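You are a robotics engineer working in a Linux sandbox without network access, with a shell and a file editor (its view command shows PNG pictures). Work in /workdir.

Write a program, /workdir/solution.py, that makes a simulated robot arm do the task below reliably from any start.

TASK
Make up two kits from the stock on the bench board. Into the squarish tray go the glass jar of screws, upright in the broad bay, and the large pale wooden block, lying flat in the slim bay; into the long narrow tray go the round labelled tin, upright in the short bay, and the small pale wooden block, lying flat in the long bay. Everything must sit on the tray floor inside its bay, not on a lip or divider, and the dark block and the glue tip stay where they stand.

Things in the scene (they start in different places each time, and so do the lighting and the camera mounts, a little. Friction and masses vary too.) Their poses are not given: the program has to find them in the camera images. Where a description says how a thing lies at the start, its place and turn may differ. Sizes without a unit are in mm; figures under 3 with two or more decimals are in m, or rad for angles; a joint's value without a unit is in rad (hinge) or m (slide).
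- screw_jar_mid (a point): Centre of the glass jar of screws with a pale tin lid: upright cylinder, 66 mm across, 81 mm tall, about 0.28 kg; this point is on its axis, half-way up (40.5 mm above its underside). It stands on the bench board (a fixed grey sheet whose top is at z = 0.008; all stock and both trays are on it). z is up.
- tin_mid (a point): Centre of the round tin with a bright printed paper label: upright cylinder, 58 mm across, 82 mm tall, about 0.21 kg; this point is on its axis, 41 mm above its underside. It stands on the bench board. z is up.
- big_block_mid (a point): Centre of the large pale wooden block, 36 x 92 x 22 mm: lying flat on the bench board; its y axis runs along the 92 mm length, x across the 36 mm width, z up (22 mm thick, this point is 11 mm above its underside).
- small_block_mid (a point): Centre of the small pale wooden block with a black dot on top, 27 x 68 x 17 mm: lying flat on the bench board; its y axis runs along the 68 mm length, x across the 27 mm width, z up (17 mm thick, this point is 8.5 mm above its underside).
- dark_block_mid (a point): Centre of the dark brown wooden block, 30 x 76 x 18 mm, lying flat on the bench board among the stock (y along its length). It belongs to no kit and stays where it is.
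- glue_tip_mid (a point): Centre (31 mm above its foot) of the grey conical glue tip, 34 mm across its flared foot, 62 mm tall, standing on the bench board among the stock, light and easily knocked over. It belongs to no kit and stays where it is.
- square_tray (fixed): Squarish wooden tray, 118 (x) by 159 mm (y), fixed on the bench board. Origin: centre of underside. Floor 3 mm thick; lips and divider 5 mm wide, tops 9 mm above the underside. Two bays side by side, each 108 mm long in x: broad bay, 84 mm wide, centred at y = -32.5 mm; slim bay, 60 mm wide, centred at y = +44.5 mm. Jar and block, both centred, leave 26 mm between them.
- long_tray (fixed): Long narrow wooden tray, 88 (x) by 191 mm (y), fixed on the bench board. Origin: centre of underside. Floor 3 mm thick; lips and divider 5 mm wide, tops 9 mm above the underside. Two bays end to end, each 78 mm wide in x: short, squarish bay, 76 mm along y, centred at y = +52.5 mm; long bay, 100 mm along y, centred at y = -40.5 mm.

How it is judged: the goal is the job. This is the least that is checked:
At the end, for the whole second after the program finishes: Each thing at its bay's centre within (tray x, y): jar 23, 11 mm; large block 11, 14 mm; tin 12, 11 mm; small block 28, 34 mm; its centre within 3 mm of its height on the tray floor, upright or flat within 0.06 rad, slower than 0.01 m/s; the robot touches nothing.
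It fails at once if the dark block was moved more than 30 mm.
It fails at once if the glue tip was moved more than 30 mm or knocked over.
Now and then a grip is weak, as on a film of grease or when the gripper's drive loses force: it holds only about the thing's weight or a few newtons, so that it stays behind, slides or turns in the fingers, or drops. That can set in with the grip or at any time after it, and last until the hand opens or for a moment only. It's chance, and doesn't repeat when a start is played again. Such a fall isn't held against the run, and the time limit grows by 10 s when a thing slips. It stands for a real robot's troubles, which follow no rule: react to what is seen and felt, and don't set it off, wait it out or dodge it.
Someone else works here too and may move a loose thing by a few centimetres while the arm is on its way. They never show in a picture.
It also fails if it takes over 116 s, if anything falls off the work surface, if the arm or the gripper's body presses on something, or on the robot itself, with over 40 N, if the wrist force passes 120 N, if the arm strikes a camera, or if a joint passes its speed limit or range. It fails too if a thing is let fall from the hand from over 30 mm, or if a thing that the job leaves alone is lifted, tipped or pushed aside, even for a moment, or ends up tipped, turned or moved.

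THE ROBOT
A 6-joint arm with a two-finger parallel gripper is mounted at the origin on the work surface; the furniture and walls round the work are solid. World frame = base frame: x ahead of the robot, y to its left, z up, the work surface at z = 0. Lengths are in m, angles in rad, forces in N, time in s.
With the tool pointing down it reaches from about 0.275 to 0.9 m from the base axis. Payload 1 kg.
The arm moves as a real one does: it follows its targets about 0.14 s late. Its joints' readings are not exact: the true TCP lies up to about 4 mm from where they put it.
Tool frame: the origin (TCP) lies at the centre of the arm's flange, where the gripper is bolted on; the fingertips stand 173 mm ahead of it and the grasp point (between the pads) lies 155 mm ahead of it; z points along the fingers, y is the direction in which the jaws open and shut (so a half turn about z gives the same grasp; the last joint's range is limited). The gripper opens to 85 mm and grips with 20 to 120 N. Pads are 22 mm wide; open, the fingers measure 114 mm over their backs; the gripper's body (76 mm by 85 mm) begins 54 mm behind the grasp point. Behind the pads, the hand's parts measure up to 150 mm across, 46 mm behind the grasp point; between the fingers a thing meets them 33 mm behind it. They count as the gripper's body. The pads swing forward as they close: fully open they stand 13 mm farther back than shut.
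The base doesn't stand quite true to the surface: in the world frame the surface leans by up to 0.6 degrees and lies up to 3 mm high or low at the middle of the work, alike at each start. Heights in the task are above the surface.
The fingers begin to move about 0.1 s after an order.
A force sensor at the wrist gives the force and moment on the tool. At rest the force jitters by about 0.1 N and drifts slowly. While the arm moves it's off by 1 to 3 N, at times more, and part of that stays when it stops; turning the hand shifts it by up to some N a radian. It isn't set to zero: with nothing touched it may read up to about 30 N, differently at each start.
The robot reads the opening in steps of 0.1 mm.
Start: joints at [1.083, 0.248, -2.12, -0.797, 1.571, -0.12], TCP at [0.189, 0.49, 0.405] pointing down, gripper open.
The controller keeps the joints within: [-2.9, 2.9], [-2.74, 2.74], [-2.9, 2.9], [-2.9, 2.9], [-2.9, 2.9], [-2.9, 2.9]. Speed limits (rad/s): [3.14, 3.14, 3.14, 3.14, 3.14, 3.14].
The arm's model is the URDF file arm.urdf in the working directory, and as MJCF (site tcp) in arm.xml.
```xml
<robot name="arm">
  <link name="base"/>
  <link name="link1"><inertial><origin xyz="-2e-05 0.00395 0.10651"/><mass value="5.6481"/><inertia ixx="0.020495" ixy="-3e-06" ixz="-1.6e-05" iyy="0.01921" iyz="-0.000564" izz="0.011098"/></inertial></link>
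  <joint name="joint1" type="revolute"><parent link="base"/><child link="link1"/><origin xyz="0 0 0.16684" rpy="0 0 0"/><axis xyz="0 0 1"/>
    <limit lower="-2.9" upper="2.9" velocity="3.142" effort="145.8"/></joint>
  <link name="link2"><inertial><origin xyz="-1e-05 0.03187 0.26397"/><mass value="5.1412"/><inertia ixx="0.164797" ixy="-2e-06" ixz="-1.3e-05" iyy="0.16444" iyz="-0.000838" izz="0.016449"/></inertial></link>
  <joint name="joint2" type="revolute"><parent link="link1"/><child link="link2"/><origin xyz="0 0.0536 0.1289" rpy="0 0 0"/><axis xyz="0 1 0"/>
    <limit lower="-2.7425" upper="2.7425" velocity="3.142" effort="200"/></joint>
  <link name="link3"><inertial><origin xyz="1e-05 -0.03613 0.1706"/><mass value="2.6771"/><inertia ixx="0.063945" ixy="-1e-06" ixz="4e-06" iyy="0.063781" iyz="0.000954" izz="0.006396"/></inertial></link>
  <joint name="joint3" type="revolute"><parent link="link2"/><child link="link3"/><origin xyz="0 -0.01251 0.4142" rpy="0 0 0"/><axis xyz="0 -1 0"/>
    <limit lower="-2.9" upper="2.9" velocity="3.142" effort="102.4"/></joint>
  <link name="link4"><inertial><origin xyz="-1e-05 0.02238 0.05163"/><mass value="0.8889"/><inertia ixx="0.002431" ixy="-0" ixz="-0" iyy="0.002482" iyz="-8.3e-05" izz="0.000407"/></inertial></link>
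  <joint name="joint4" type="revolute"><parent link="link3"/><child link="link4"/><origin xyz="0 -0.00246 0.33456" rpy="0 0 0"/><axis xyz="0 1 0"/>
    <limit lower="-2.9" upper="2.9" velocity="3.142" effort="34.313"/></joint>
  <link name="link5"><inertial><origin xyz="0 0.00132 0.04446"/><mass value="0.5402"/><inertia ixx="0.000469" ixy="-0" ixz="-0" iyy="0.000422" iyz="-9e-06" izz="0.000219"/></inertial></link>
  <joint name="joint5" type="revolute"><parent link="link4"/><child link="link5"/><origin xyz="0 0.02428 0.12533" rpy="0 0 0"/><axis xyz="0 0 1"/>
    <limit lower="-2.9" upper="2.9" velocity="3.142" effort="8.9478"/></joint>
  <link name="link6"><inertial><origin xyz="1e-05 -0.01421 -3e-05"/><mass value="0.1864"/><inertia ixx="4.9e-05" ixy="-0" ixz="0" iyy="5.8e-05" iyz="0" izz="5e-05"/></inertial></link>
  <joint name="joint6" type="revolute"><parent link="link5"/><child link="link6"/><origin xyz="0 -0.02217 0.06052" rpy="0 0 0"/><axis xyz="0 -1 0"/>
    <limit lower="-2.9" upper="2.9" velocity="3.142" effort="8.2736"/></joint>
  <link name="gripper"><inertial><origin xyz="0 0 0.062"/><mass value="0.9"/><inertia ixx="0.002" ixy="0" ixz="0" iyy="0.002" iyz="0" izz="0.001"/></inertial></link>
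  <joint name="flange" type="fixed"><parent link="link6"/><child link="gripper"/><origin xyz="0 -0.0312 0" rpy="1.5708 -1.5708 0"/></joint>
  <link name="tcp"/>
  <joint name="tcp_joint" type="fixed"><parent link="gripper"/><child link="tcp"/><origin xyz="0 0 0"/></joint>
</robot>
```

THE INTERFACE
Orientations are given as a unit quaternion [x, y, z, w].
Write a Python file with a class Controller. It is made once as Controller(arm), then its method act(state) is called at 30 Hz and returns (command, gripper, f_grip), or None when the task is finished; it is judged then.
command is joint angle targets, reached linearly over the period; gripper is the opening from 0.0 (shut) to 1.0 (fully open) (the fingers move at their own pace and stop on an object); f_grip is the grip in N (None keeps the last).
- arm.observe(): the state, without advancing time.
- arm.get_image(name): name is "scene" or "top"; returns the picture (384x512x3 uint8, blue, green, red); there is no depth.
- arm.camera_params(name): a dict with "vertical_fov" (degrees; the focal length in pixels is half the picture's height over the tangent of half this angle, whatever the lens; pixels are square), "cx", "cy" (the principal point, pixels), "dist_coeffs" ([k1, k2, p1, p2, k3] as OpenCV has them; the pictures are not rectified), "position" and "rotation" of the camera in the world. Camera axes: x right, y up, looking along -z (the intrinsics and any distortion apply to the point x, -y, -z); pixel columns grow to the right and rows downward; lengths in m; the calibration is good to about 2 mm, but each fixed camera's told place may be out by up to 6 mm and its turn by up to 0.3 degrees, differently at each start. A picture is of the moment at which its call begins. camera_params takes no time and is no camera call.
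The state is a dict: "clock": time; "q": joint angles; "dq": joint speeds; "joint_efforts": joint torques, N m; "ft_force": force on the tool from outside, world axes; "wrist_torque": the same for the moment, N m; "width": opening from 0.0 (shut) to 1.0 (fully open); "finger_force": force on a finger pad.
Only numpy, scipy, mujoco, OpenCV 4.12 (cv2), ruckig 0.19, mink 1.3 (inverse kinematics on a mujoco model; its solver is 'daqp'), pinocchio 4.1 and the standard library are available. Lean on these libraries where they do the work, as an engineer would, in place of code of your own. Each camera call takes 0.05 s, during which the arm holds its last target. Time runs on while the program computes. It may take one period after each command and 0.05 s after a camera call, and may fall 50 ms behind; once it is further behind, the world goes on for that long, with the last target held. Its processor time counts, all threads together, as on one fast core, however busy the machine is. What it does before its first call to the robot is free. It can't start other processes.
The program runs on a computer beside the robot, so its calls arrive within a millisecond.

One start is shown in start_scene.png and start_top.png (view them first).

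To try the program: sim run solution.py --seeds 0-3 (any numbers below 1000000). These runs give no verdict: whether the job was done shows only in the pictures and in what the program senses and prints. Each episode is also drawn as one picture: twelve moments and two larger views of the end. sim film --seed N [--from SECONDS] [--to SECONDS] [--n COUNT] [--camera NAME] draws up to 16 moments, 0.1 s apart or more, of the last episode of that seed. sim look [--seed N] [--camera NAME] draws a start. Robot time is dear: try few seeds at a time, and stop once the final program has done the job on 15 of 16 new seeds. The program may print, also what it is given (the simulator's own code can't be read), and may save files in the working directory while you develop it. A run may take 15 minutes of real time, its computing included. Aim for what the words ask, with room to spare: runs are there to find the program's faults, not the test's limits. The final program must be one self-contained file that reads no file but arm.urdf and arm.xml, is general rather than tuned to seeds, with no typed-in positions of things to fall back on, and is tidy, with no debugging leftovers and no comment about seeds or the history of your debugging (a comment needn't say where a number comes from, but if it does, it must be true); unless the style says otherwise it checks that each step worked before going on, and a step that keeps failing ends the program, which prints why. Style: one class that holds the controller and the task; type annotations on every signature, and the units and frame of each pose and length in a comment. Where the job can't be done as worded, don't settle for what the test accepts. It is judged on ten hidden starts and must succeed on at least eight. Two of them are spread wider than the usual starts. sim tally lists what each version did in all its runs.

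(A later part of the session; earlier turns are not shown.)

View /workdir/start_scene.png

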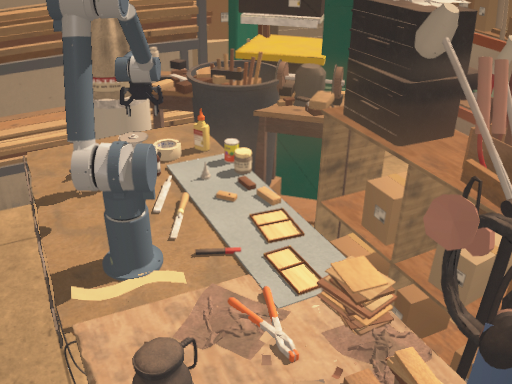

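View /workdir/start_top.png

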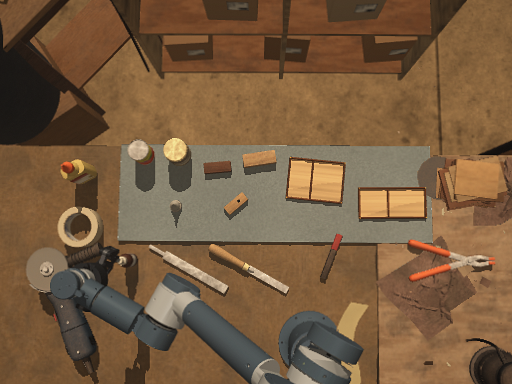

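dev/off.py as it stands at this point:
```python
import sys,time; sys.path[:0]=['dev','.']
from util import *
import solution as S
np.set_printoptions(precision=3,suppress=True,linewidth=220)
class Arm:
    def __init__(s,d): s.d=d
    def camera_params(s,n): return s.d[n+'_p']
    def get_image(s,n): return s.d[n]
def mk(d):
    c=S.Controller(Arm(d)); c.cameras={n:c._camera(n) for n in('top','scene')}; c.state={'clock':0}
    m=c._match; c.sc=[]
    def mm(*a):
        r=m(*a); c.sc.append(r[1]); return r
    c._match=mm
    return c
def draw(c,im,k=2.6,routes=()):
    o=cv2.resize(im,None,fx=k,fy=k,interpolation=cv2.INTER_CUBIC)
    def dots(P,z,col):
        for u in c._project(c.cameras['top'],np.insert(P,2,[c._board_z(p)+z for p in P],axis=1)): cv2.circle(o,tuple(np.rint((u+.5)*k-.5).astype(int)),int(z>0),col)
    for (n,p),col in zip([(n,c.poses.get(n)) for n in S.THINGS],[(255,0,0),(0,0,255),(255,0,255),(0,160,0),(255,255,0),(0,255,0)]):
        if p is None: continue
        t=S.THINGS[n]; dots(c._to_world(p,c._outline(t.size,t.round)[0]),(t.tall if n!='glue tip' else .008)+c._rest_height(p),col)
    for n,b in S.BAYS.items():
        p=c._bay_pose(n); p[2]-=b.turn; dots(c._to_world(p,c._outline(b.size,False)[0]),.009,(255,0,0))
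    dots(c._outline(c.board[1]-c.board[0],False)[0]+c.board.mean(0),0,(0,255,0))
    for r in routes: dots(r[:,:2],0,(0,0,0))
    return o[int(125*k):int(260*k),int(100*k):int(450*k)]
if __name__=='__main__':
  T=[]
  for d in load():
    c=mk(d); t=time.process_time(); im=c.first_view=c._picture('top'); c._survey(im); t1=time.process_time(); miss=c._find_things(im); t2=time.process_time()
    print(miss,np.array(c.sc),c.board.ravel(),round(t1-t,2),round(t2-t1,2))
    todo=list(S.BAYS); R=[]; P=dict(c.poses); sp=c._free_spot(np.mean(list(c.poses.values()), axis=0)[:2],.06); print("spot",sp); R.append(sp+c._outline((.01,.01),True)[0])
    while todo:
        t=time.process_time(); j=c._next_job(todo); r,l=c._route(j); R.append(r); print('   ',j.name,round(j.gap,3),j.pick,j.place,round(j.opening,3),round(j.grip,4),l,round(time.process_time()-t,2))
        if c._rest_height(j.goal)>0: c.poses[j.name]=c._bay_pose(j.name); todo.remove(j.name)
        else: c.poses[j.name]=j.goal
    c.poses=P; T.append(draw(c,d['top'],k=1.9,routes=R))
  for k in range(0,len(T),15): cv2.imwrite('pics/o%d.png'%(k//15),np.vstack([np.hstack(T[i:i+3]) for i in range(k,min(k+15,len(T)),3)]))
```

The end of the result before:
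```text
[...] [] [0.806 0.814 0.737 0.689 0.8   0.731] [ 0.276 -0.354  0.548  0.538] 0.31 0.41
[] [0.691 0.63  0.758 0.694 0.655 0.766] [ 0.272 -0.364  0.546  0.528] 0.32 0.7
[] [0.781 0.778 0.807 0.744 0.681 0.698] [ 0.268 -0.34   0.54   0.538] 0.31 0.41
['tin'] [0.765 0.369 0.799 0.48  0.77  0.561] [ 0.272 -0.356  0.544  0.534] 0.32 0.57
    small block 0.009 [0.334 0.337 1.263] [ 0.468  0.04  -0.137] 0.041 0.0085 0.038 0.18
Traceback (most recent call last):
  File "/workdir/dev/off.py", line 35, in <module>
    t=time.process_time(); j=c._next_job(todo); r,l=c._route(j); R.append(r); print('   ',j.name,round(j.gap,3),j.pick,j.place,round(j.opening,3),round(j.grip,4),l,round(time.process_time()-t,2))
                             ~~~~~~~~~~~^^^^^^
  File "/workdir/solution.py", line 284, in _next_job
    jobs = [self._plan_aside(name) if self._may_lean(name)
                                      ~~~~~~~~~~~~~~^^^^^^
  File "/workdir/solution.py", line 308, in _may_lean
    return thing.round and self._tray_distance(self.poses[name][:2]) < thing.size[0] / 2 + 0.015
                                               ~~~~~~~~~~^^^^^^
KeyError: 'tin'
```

```bash
cd /workdir; sed -i "s/todo=list(S.BAYS);/todo=list(S.BAYS) if len(sys.argv)>1 and not miss else [];/" dev/off.py; python dev/off.py > dev/off.txt; grep '^\[' dev/off.txt | cat -n | tail -30
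```

View /workdir/pics/o1.png

View /workdir/pics/o2.png

```text
    16	[] [0.691 0.63  0.758 0.694 0.655 0.766] [ 0.272 -0.364  0.546  0.528] 0.25 0.59
    17	[] [0.781 0.778 0.807 0.744 0.681 0.698] [ 0.268 -0.34   0.54   0.538] 0.33 0.42
    18	['tin'] [0.765 0.369 0.799 0.48  0.77  0.561] [ 0.272 -0.356  0.544  0.534] 0.32 0.61
    19	[] [0.829 0.679 0.764 0.728 0.735 0.73 ] [ 0.28  -0.344  0.552  0.548] 0.32 0.43
    20	[] [0.721 0.718 0.769 0.644 0.788 0.666] [ 0.274 -0.36   0.548  0.532] 0.33 0.67
    21	[] [0.587 0.554 0.806 0.74  0.768 0.668] [ 0.274 -0.36   0.548  0.534] 0.32 0.44
    22	[] [0.563 0.623 0.808 0.761 0.765 0.556] [ 0.264 -0.344  0.536  0.538] 0.32 0.42
    23	[] [0.799 0.786 0.724 0.654 0.748 0.752] [ 0.27  -0.366  0.544  0.528] 0.35 0.72
    24	['tin'] [0.699 0.33  0.65  0.751 0.712 0.478] [ 0.274 -0.346  0.548  0.534] 0.29 0.73
    25	[] [0.784 0.749 0.642 0.758 0.752 0.791] [ 0.28  -0.352  0.554  0.542] 0.32 0.77
    26	[] [0.714 0.637 0.625 0.689 0.688 0.648] [ 0.276 -0.348  0.55   0.546] 0.32 0.68
    27	[] [0.648 0.647 0.753 0.774 0.758 0.68 ] [ 0.266 -0.36   0.54   0.534] 0.26 0.41
    28	[] [0.612 0.689 0.81  0.668 0.816 0.743] [ 0.272 -0.358  0.546  0.536] 0.28 0.69
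    29	[] [0.624 0.737 0.741 0.589 0.834 0.768] [ 0.272 -0.35   0.544  0.542] 0.35 0.8
    30	[] [0.733 0.727 0.808 0.779 0.695 0.532] [ 0.27  -0.352  0.544  0.542] 0.28 0.4
    31	[] [0.765 0.722 0.645 0.567 0.748 0.734] [ 0.27  -0.354  0.544  0.54 ] 0.29 1.11
    32	[] [0.646 0.673 0.775 0.706 0.796 0.674] [ 0.274 -0.35   0.548  0.546] 0.36 0.49
    33	[] [0.661 0.69  0.771 0.66  0.792 0.725] [ 0.274 -0.362  0.546  0.53 ] 0.33 0.8
    34	[] [0.68  0.643 0.778 0.78  0.687 0.695] [ 0.27  -0.348  0.542  0.532] 0.36 0.43
    35	[] [0.724 0.669 0.809 0.741 0.535 0.749] [ 0.268 -0.356  0.54   0.536] 0.33 0.73
    36	[] [0.744 0.749 0.796 0.734 0.798 0.626] [ 0.278 -0.336  0.552  0.546] 0.32 0.42
    37	[] [0.715 0.772 0.681 0.703 0.716 0.73 ] [ 0.27  -0.358  0.544  0.54 ] 0.32 0.43
    38	[] [0.797 0.717 0.717 0.685 0.697 0.636] [ 0.282 -0.354  0.556  0.538] 0.32 0.43
    39	[] [0.758 0.631 0.708 0.798 0.807 0.768] [ 0.276 -0.356  0.55   0.536] 0.33 0.43
    40	[] [0.624 0.666 0.724 0.646 0.782 0.683] [ 0.276 -0.346  0.55   0.544] 0.32 0.7
    41	[] [0.667 0.646 0.759 0.73  0.753 0.706] [ 0.272 -0.344  0.546  0.54 ] 0.32 0.43
    42	[] [0.696 0.709 0.706 0.7   0.736 0.685] [ 0.27  -0.356  0.546  0.538] 0.33 0.43
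    43	[] [0.821 0.822 0.728 0.708 0.715 0.784] [ 0.274 -0.348  0.548  0.544] 0.33 0.43
    44	[] [0.772 0.696 0.705 0.69  0.742 0.669] [ 0.272 -0.356  0.546  0.538] 0.33 0.43
    45	['tin'] [0.599 0.386 0.455 0.639 0.528 0.629] [ 0.278 -0.36   0.552  0.534] 0.33 1.35
```

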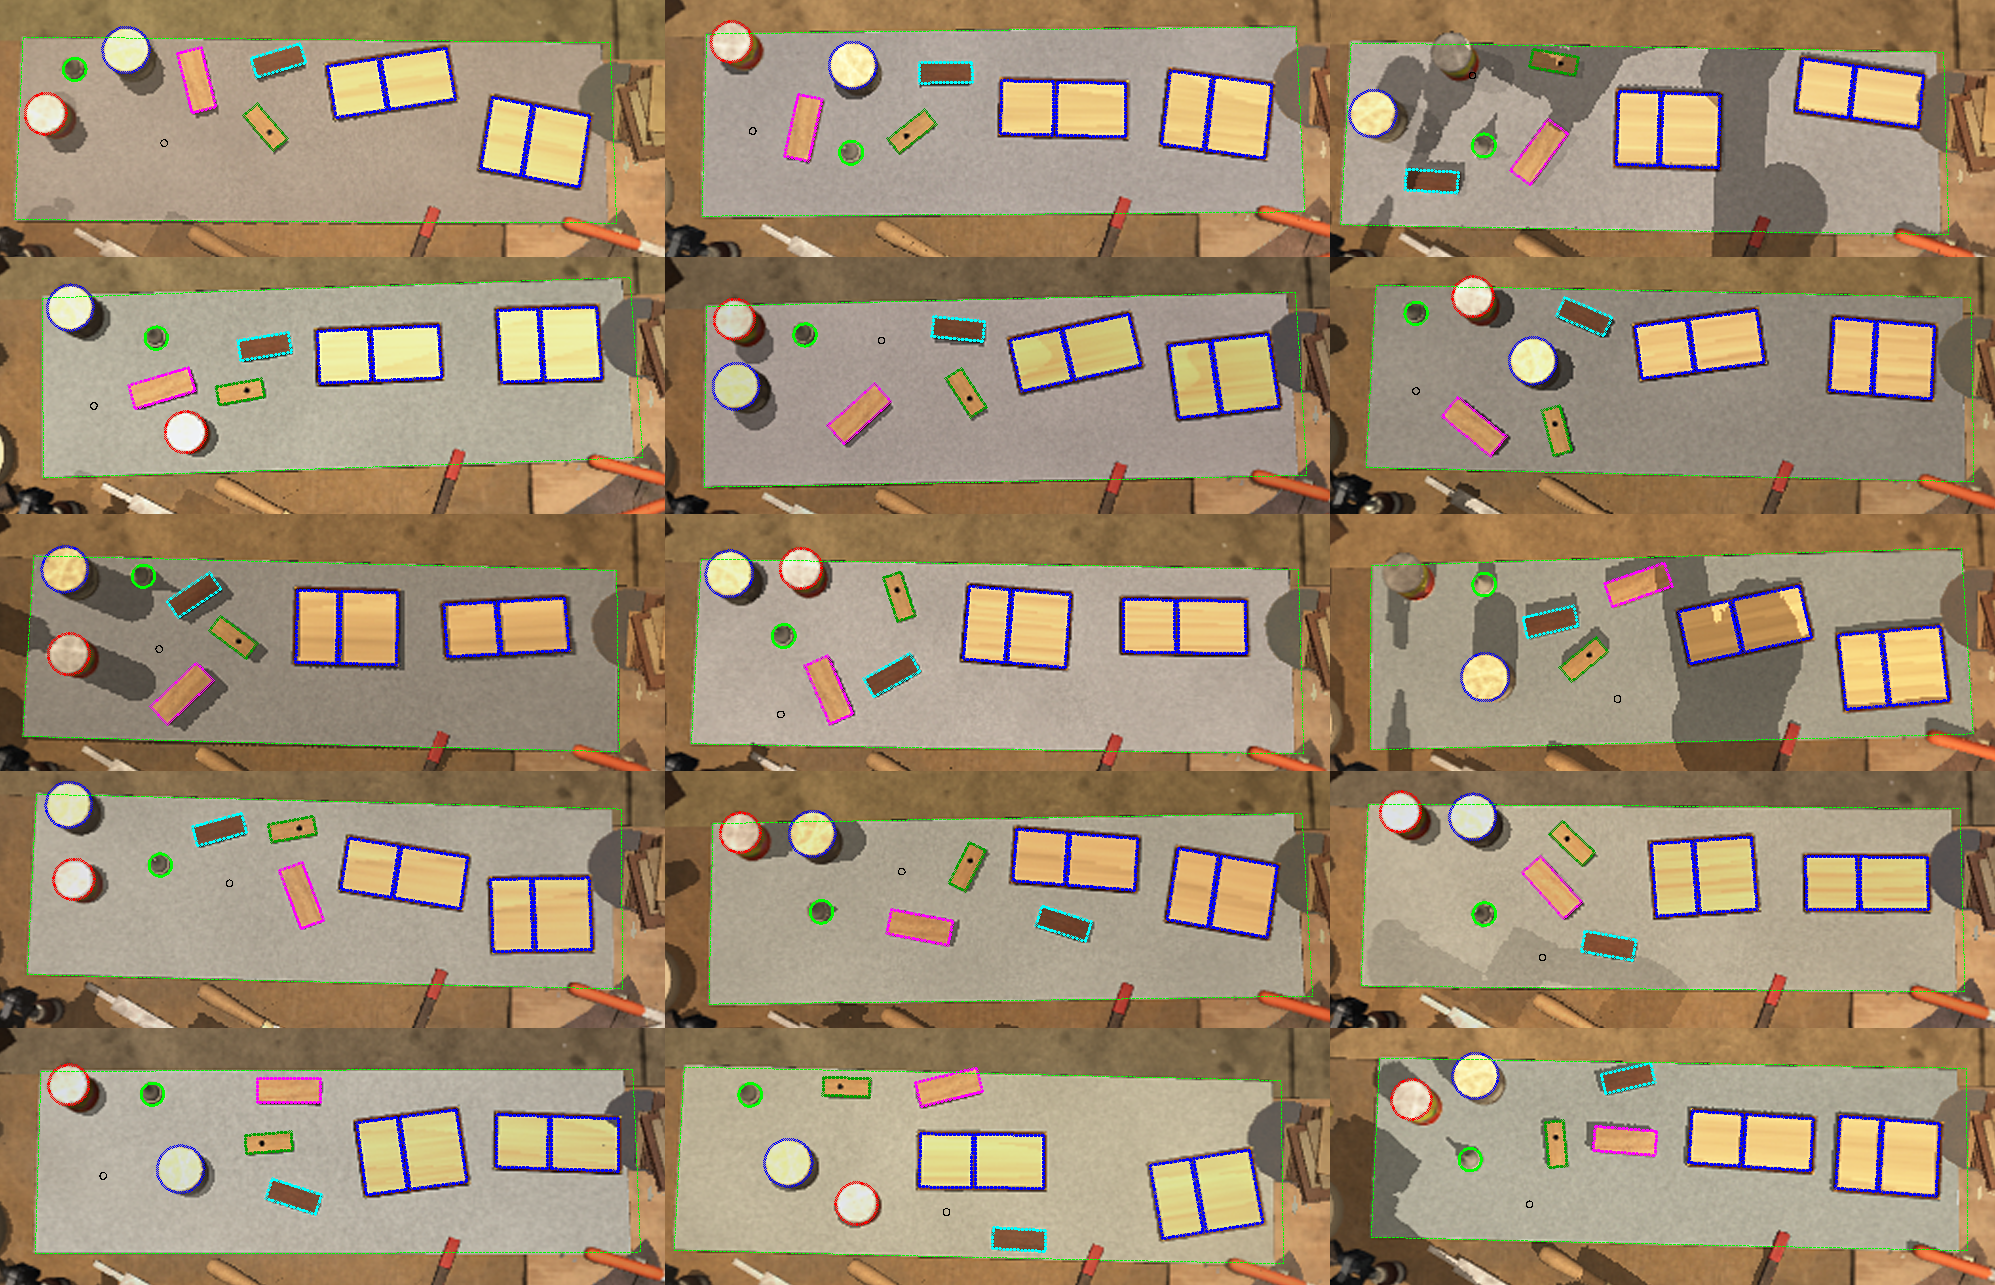

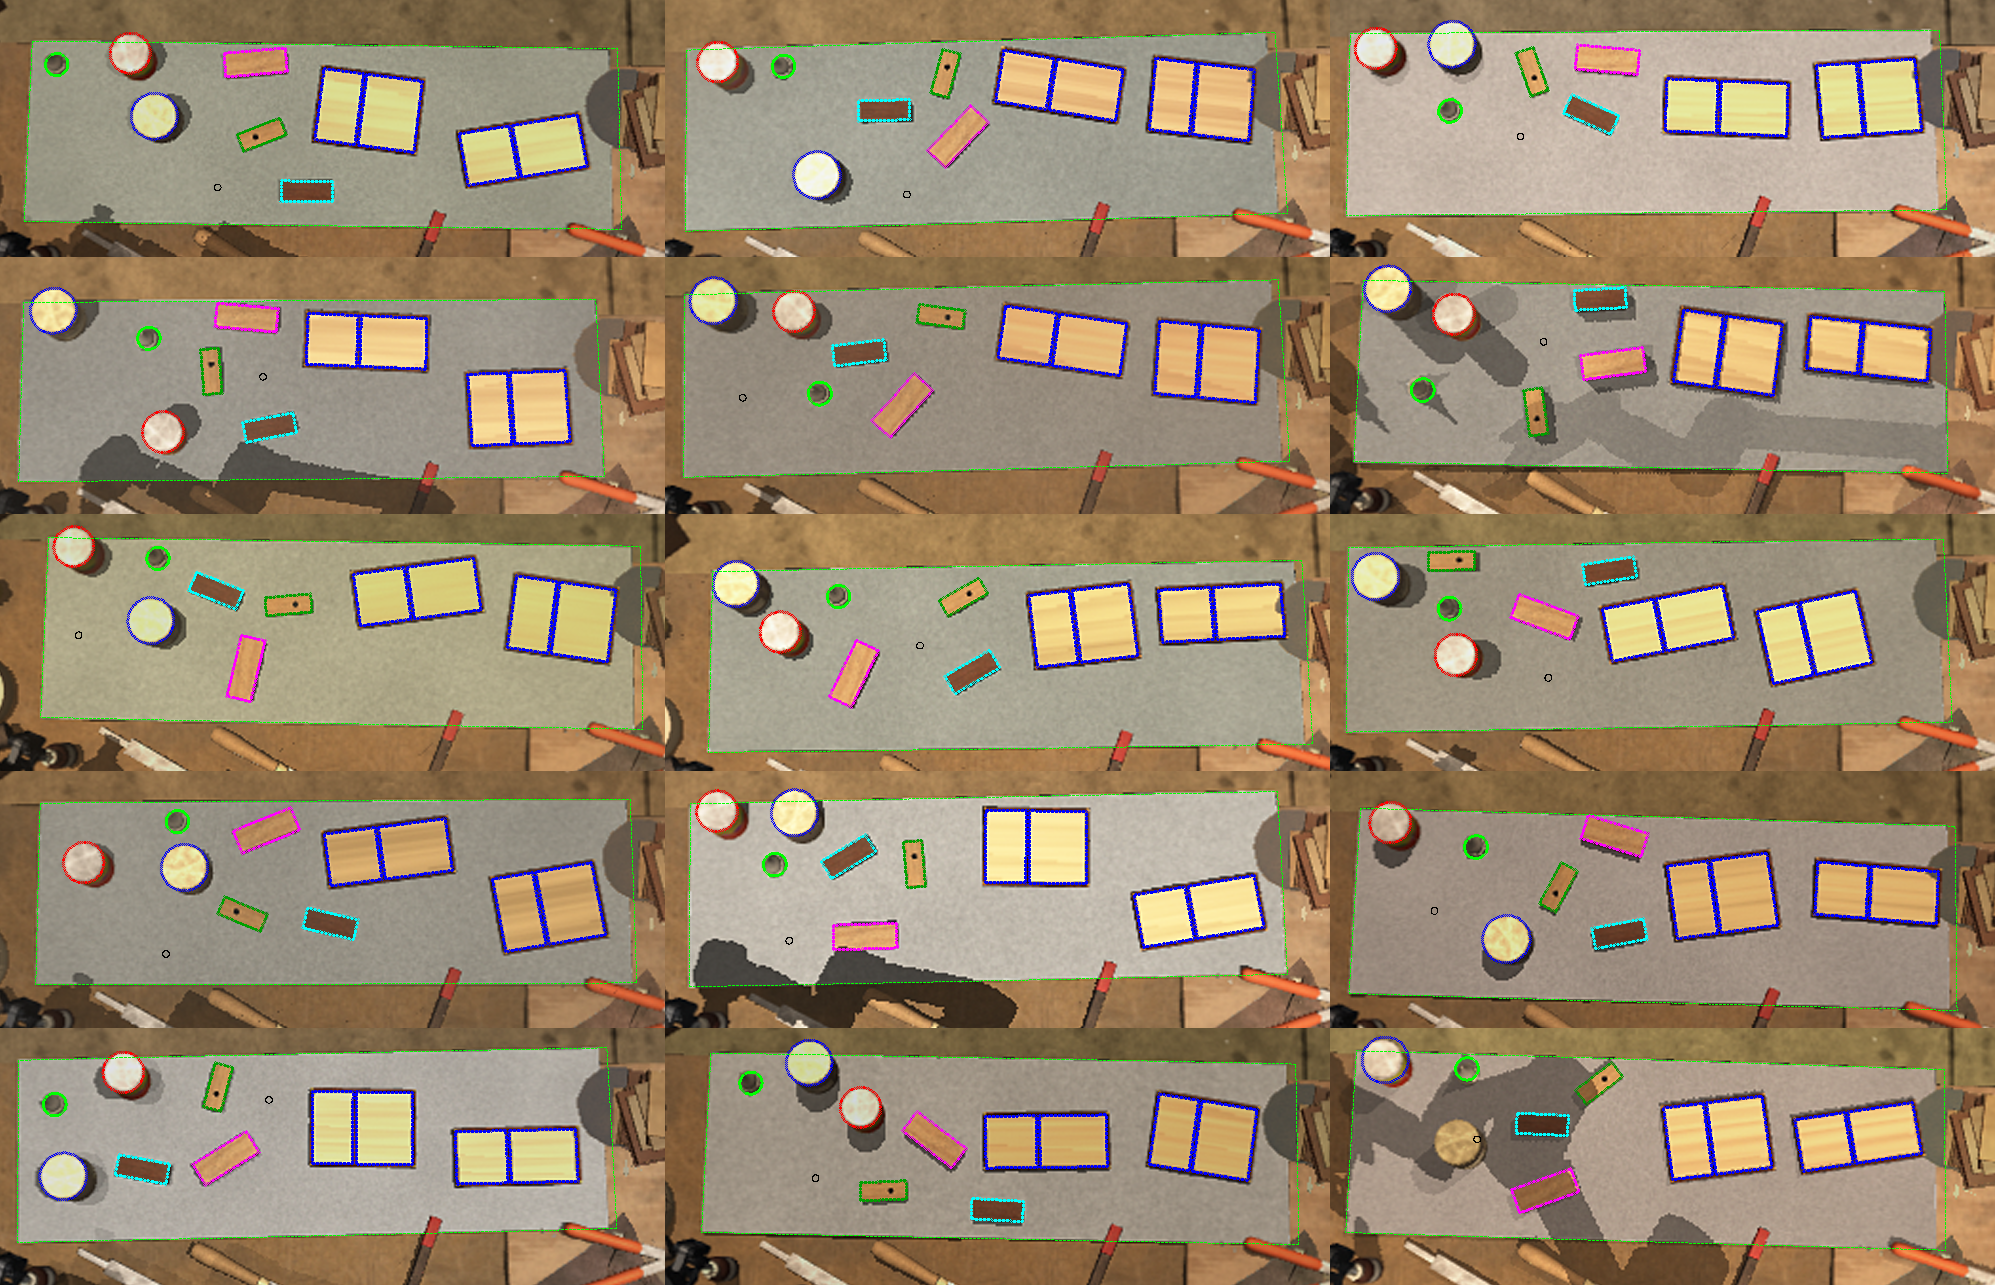

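```bash
cd /workdir; cat > dev/sh.py <<'E'
import sys; sys.path[:0]=['dev','.']
from off import *
D=load(); T=[]
for k,pts in ((17,[(1452-1330,52),(1545-1330,62),(1412-1330,180),(1600-1330,85)]),(23,[(1405-1330,573-514),(1660-1330,575-514),(1720-1330,690-514)]),(44,[(1457-1330,1142-1028),(1545-1330,1190-1028),(1540-1330,1124-1028),(1540-1330,1080-1028),(1384-1330,1058-1028)])):
    c=mk(D[k]); im=c._picture('top'); c._survey(im); C=c._colour(cv2.blur(im,(3,3)))
    print(k,c.board_colour,[C[int(y/1.9+125),int(x/1.9+100)].round(2) for x,y in pts])
    T.append(cv2.resize(D[k]['top'][130:250,105:285],None,fx=5,fy=5,interpolation=cv2.INTER_CUBIC))
T.append(cv2.resize(D[29]['top'][130:250,105:285],None,fx=5,fy=5,interpolation=cv2.INTER_CUBIC))
cv2.imwrite('pics/s.png',np.vstack([np.hstack(T[:2]),np.hstack(T[2:])]))
E
python dev/sh.py
```

View /workdir/pics/s.png

```text
17 [148.493 161.431 173.769] [array([-0.2 ,  0.1 ,  0.04], dtype=float32), array([-0.63,  0.67,  0.27], dtype=float32), array([-1.33,  0.73,  0.41], dtype=float32), array([-0.42,  0.01,  0.01], dtype=float32)]
23 [136.489 157.068 166.324] [array([-0.24,  0.15,  0.1 ], dtype=float32), array([-0.44,  0.65,  0.29], dtype=float32), array([-0.47, -0.  , -0.  ], dtype=float32)]
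44 [138.994 155.153 173.825] [array([-0.09,  0.44,  0.1 ], dtype=float32), array([-0.45,  0.61,  0.23], dtype=float32), array([-1.18,  0.7 ,  0.4 ], dtype=float32), array([-0.44,  0.  ,  0.02], dtype=float32), array([ 0.28,  0.03, -0.02], dtype=float32)]
```

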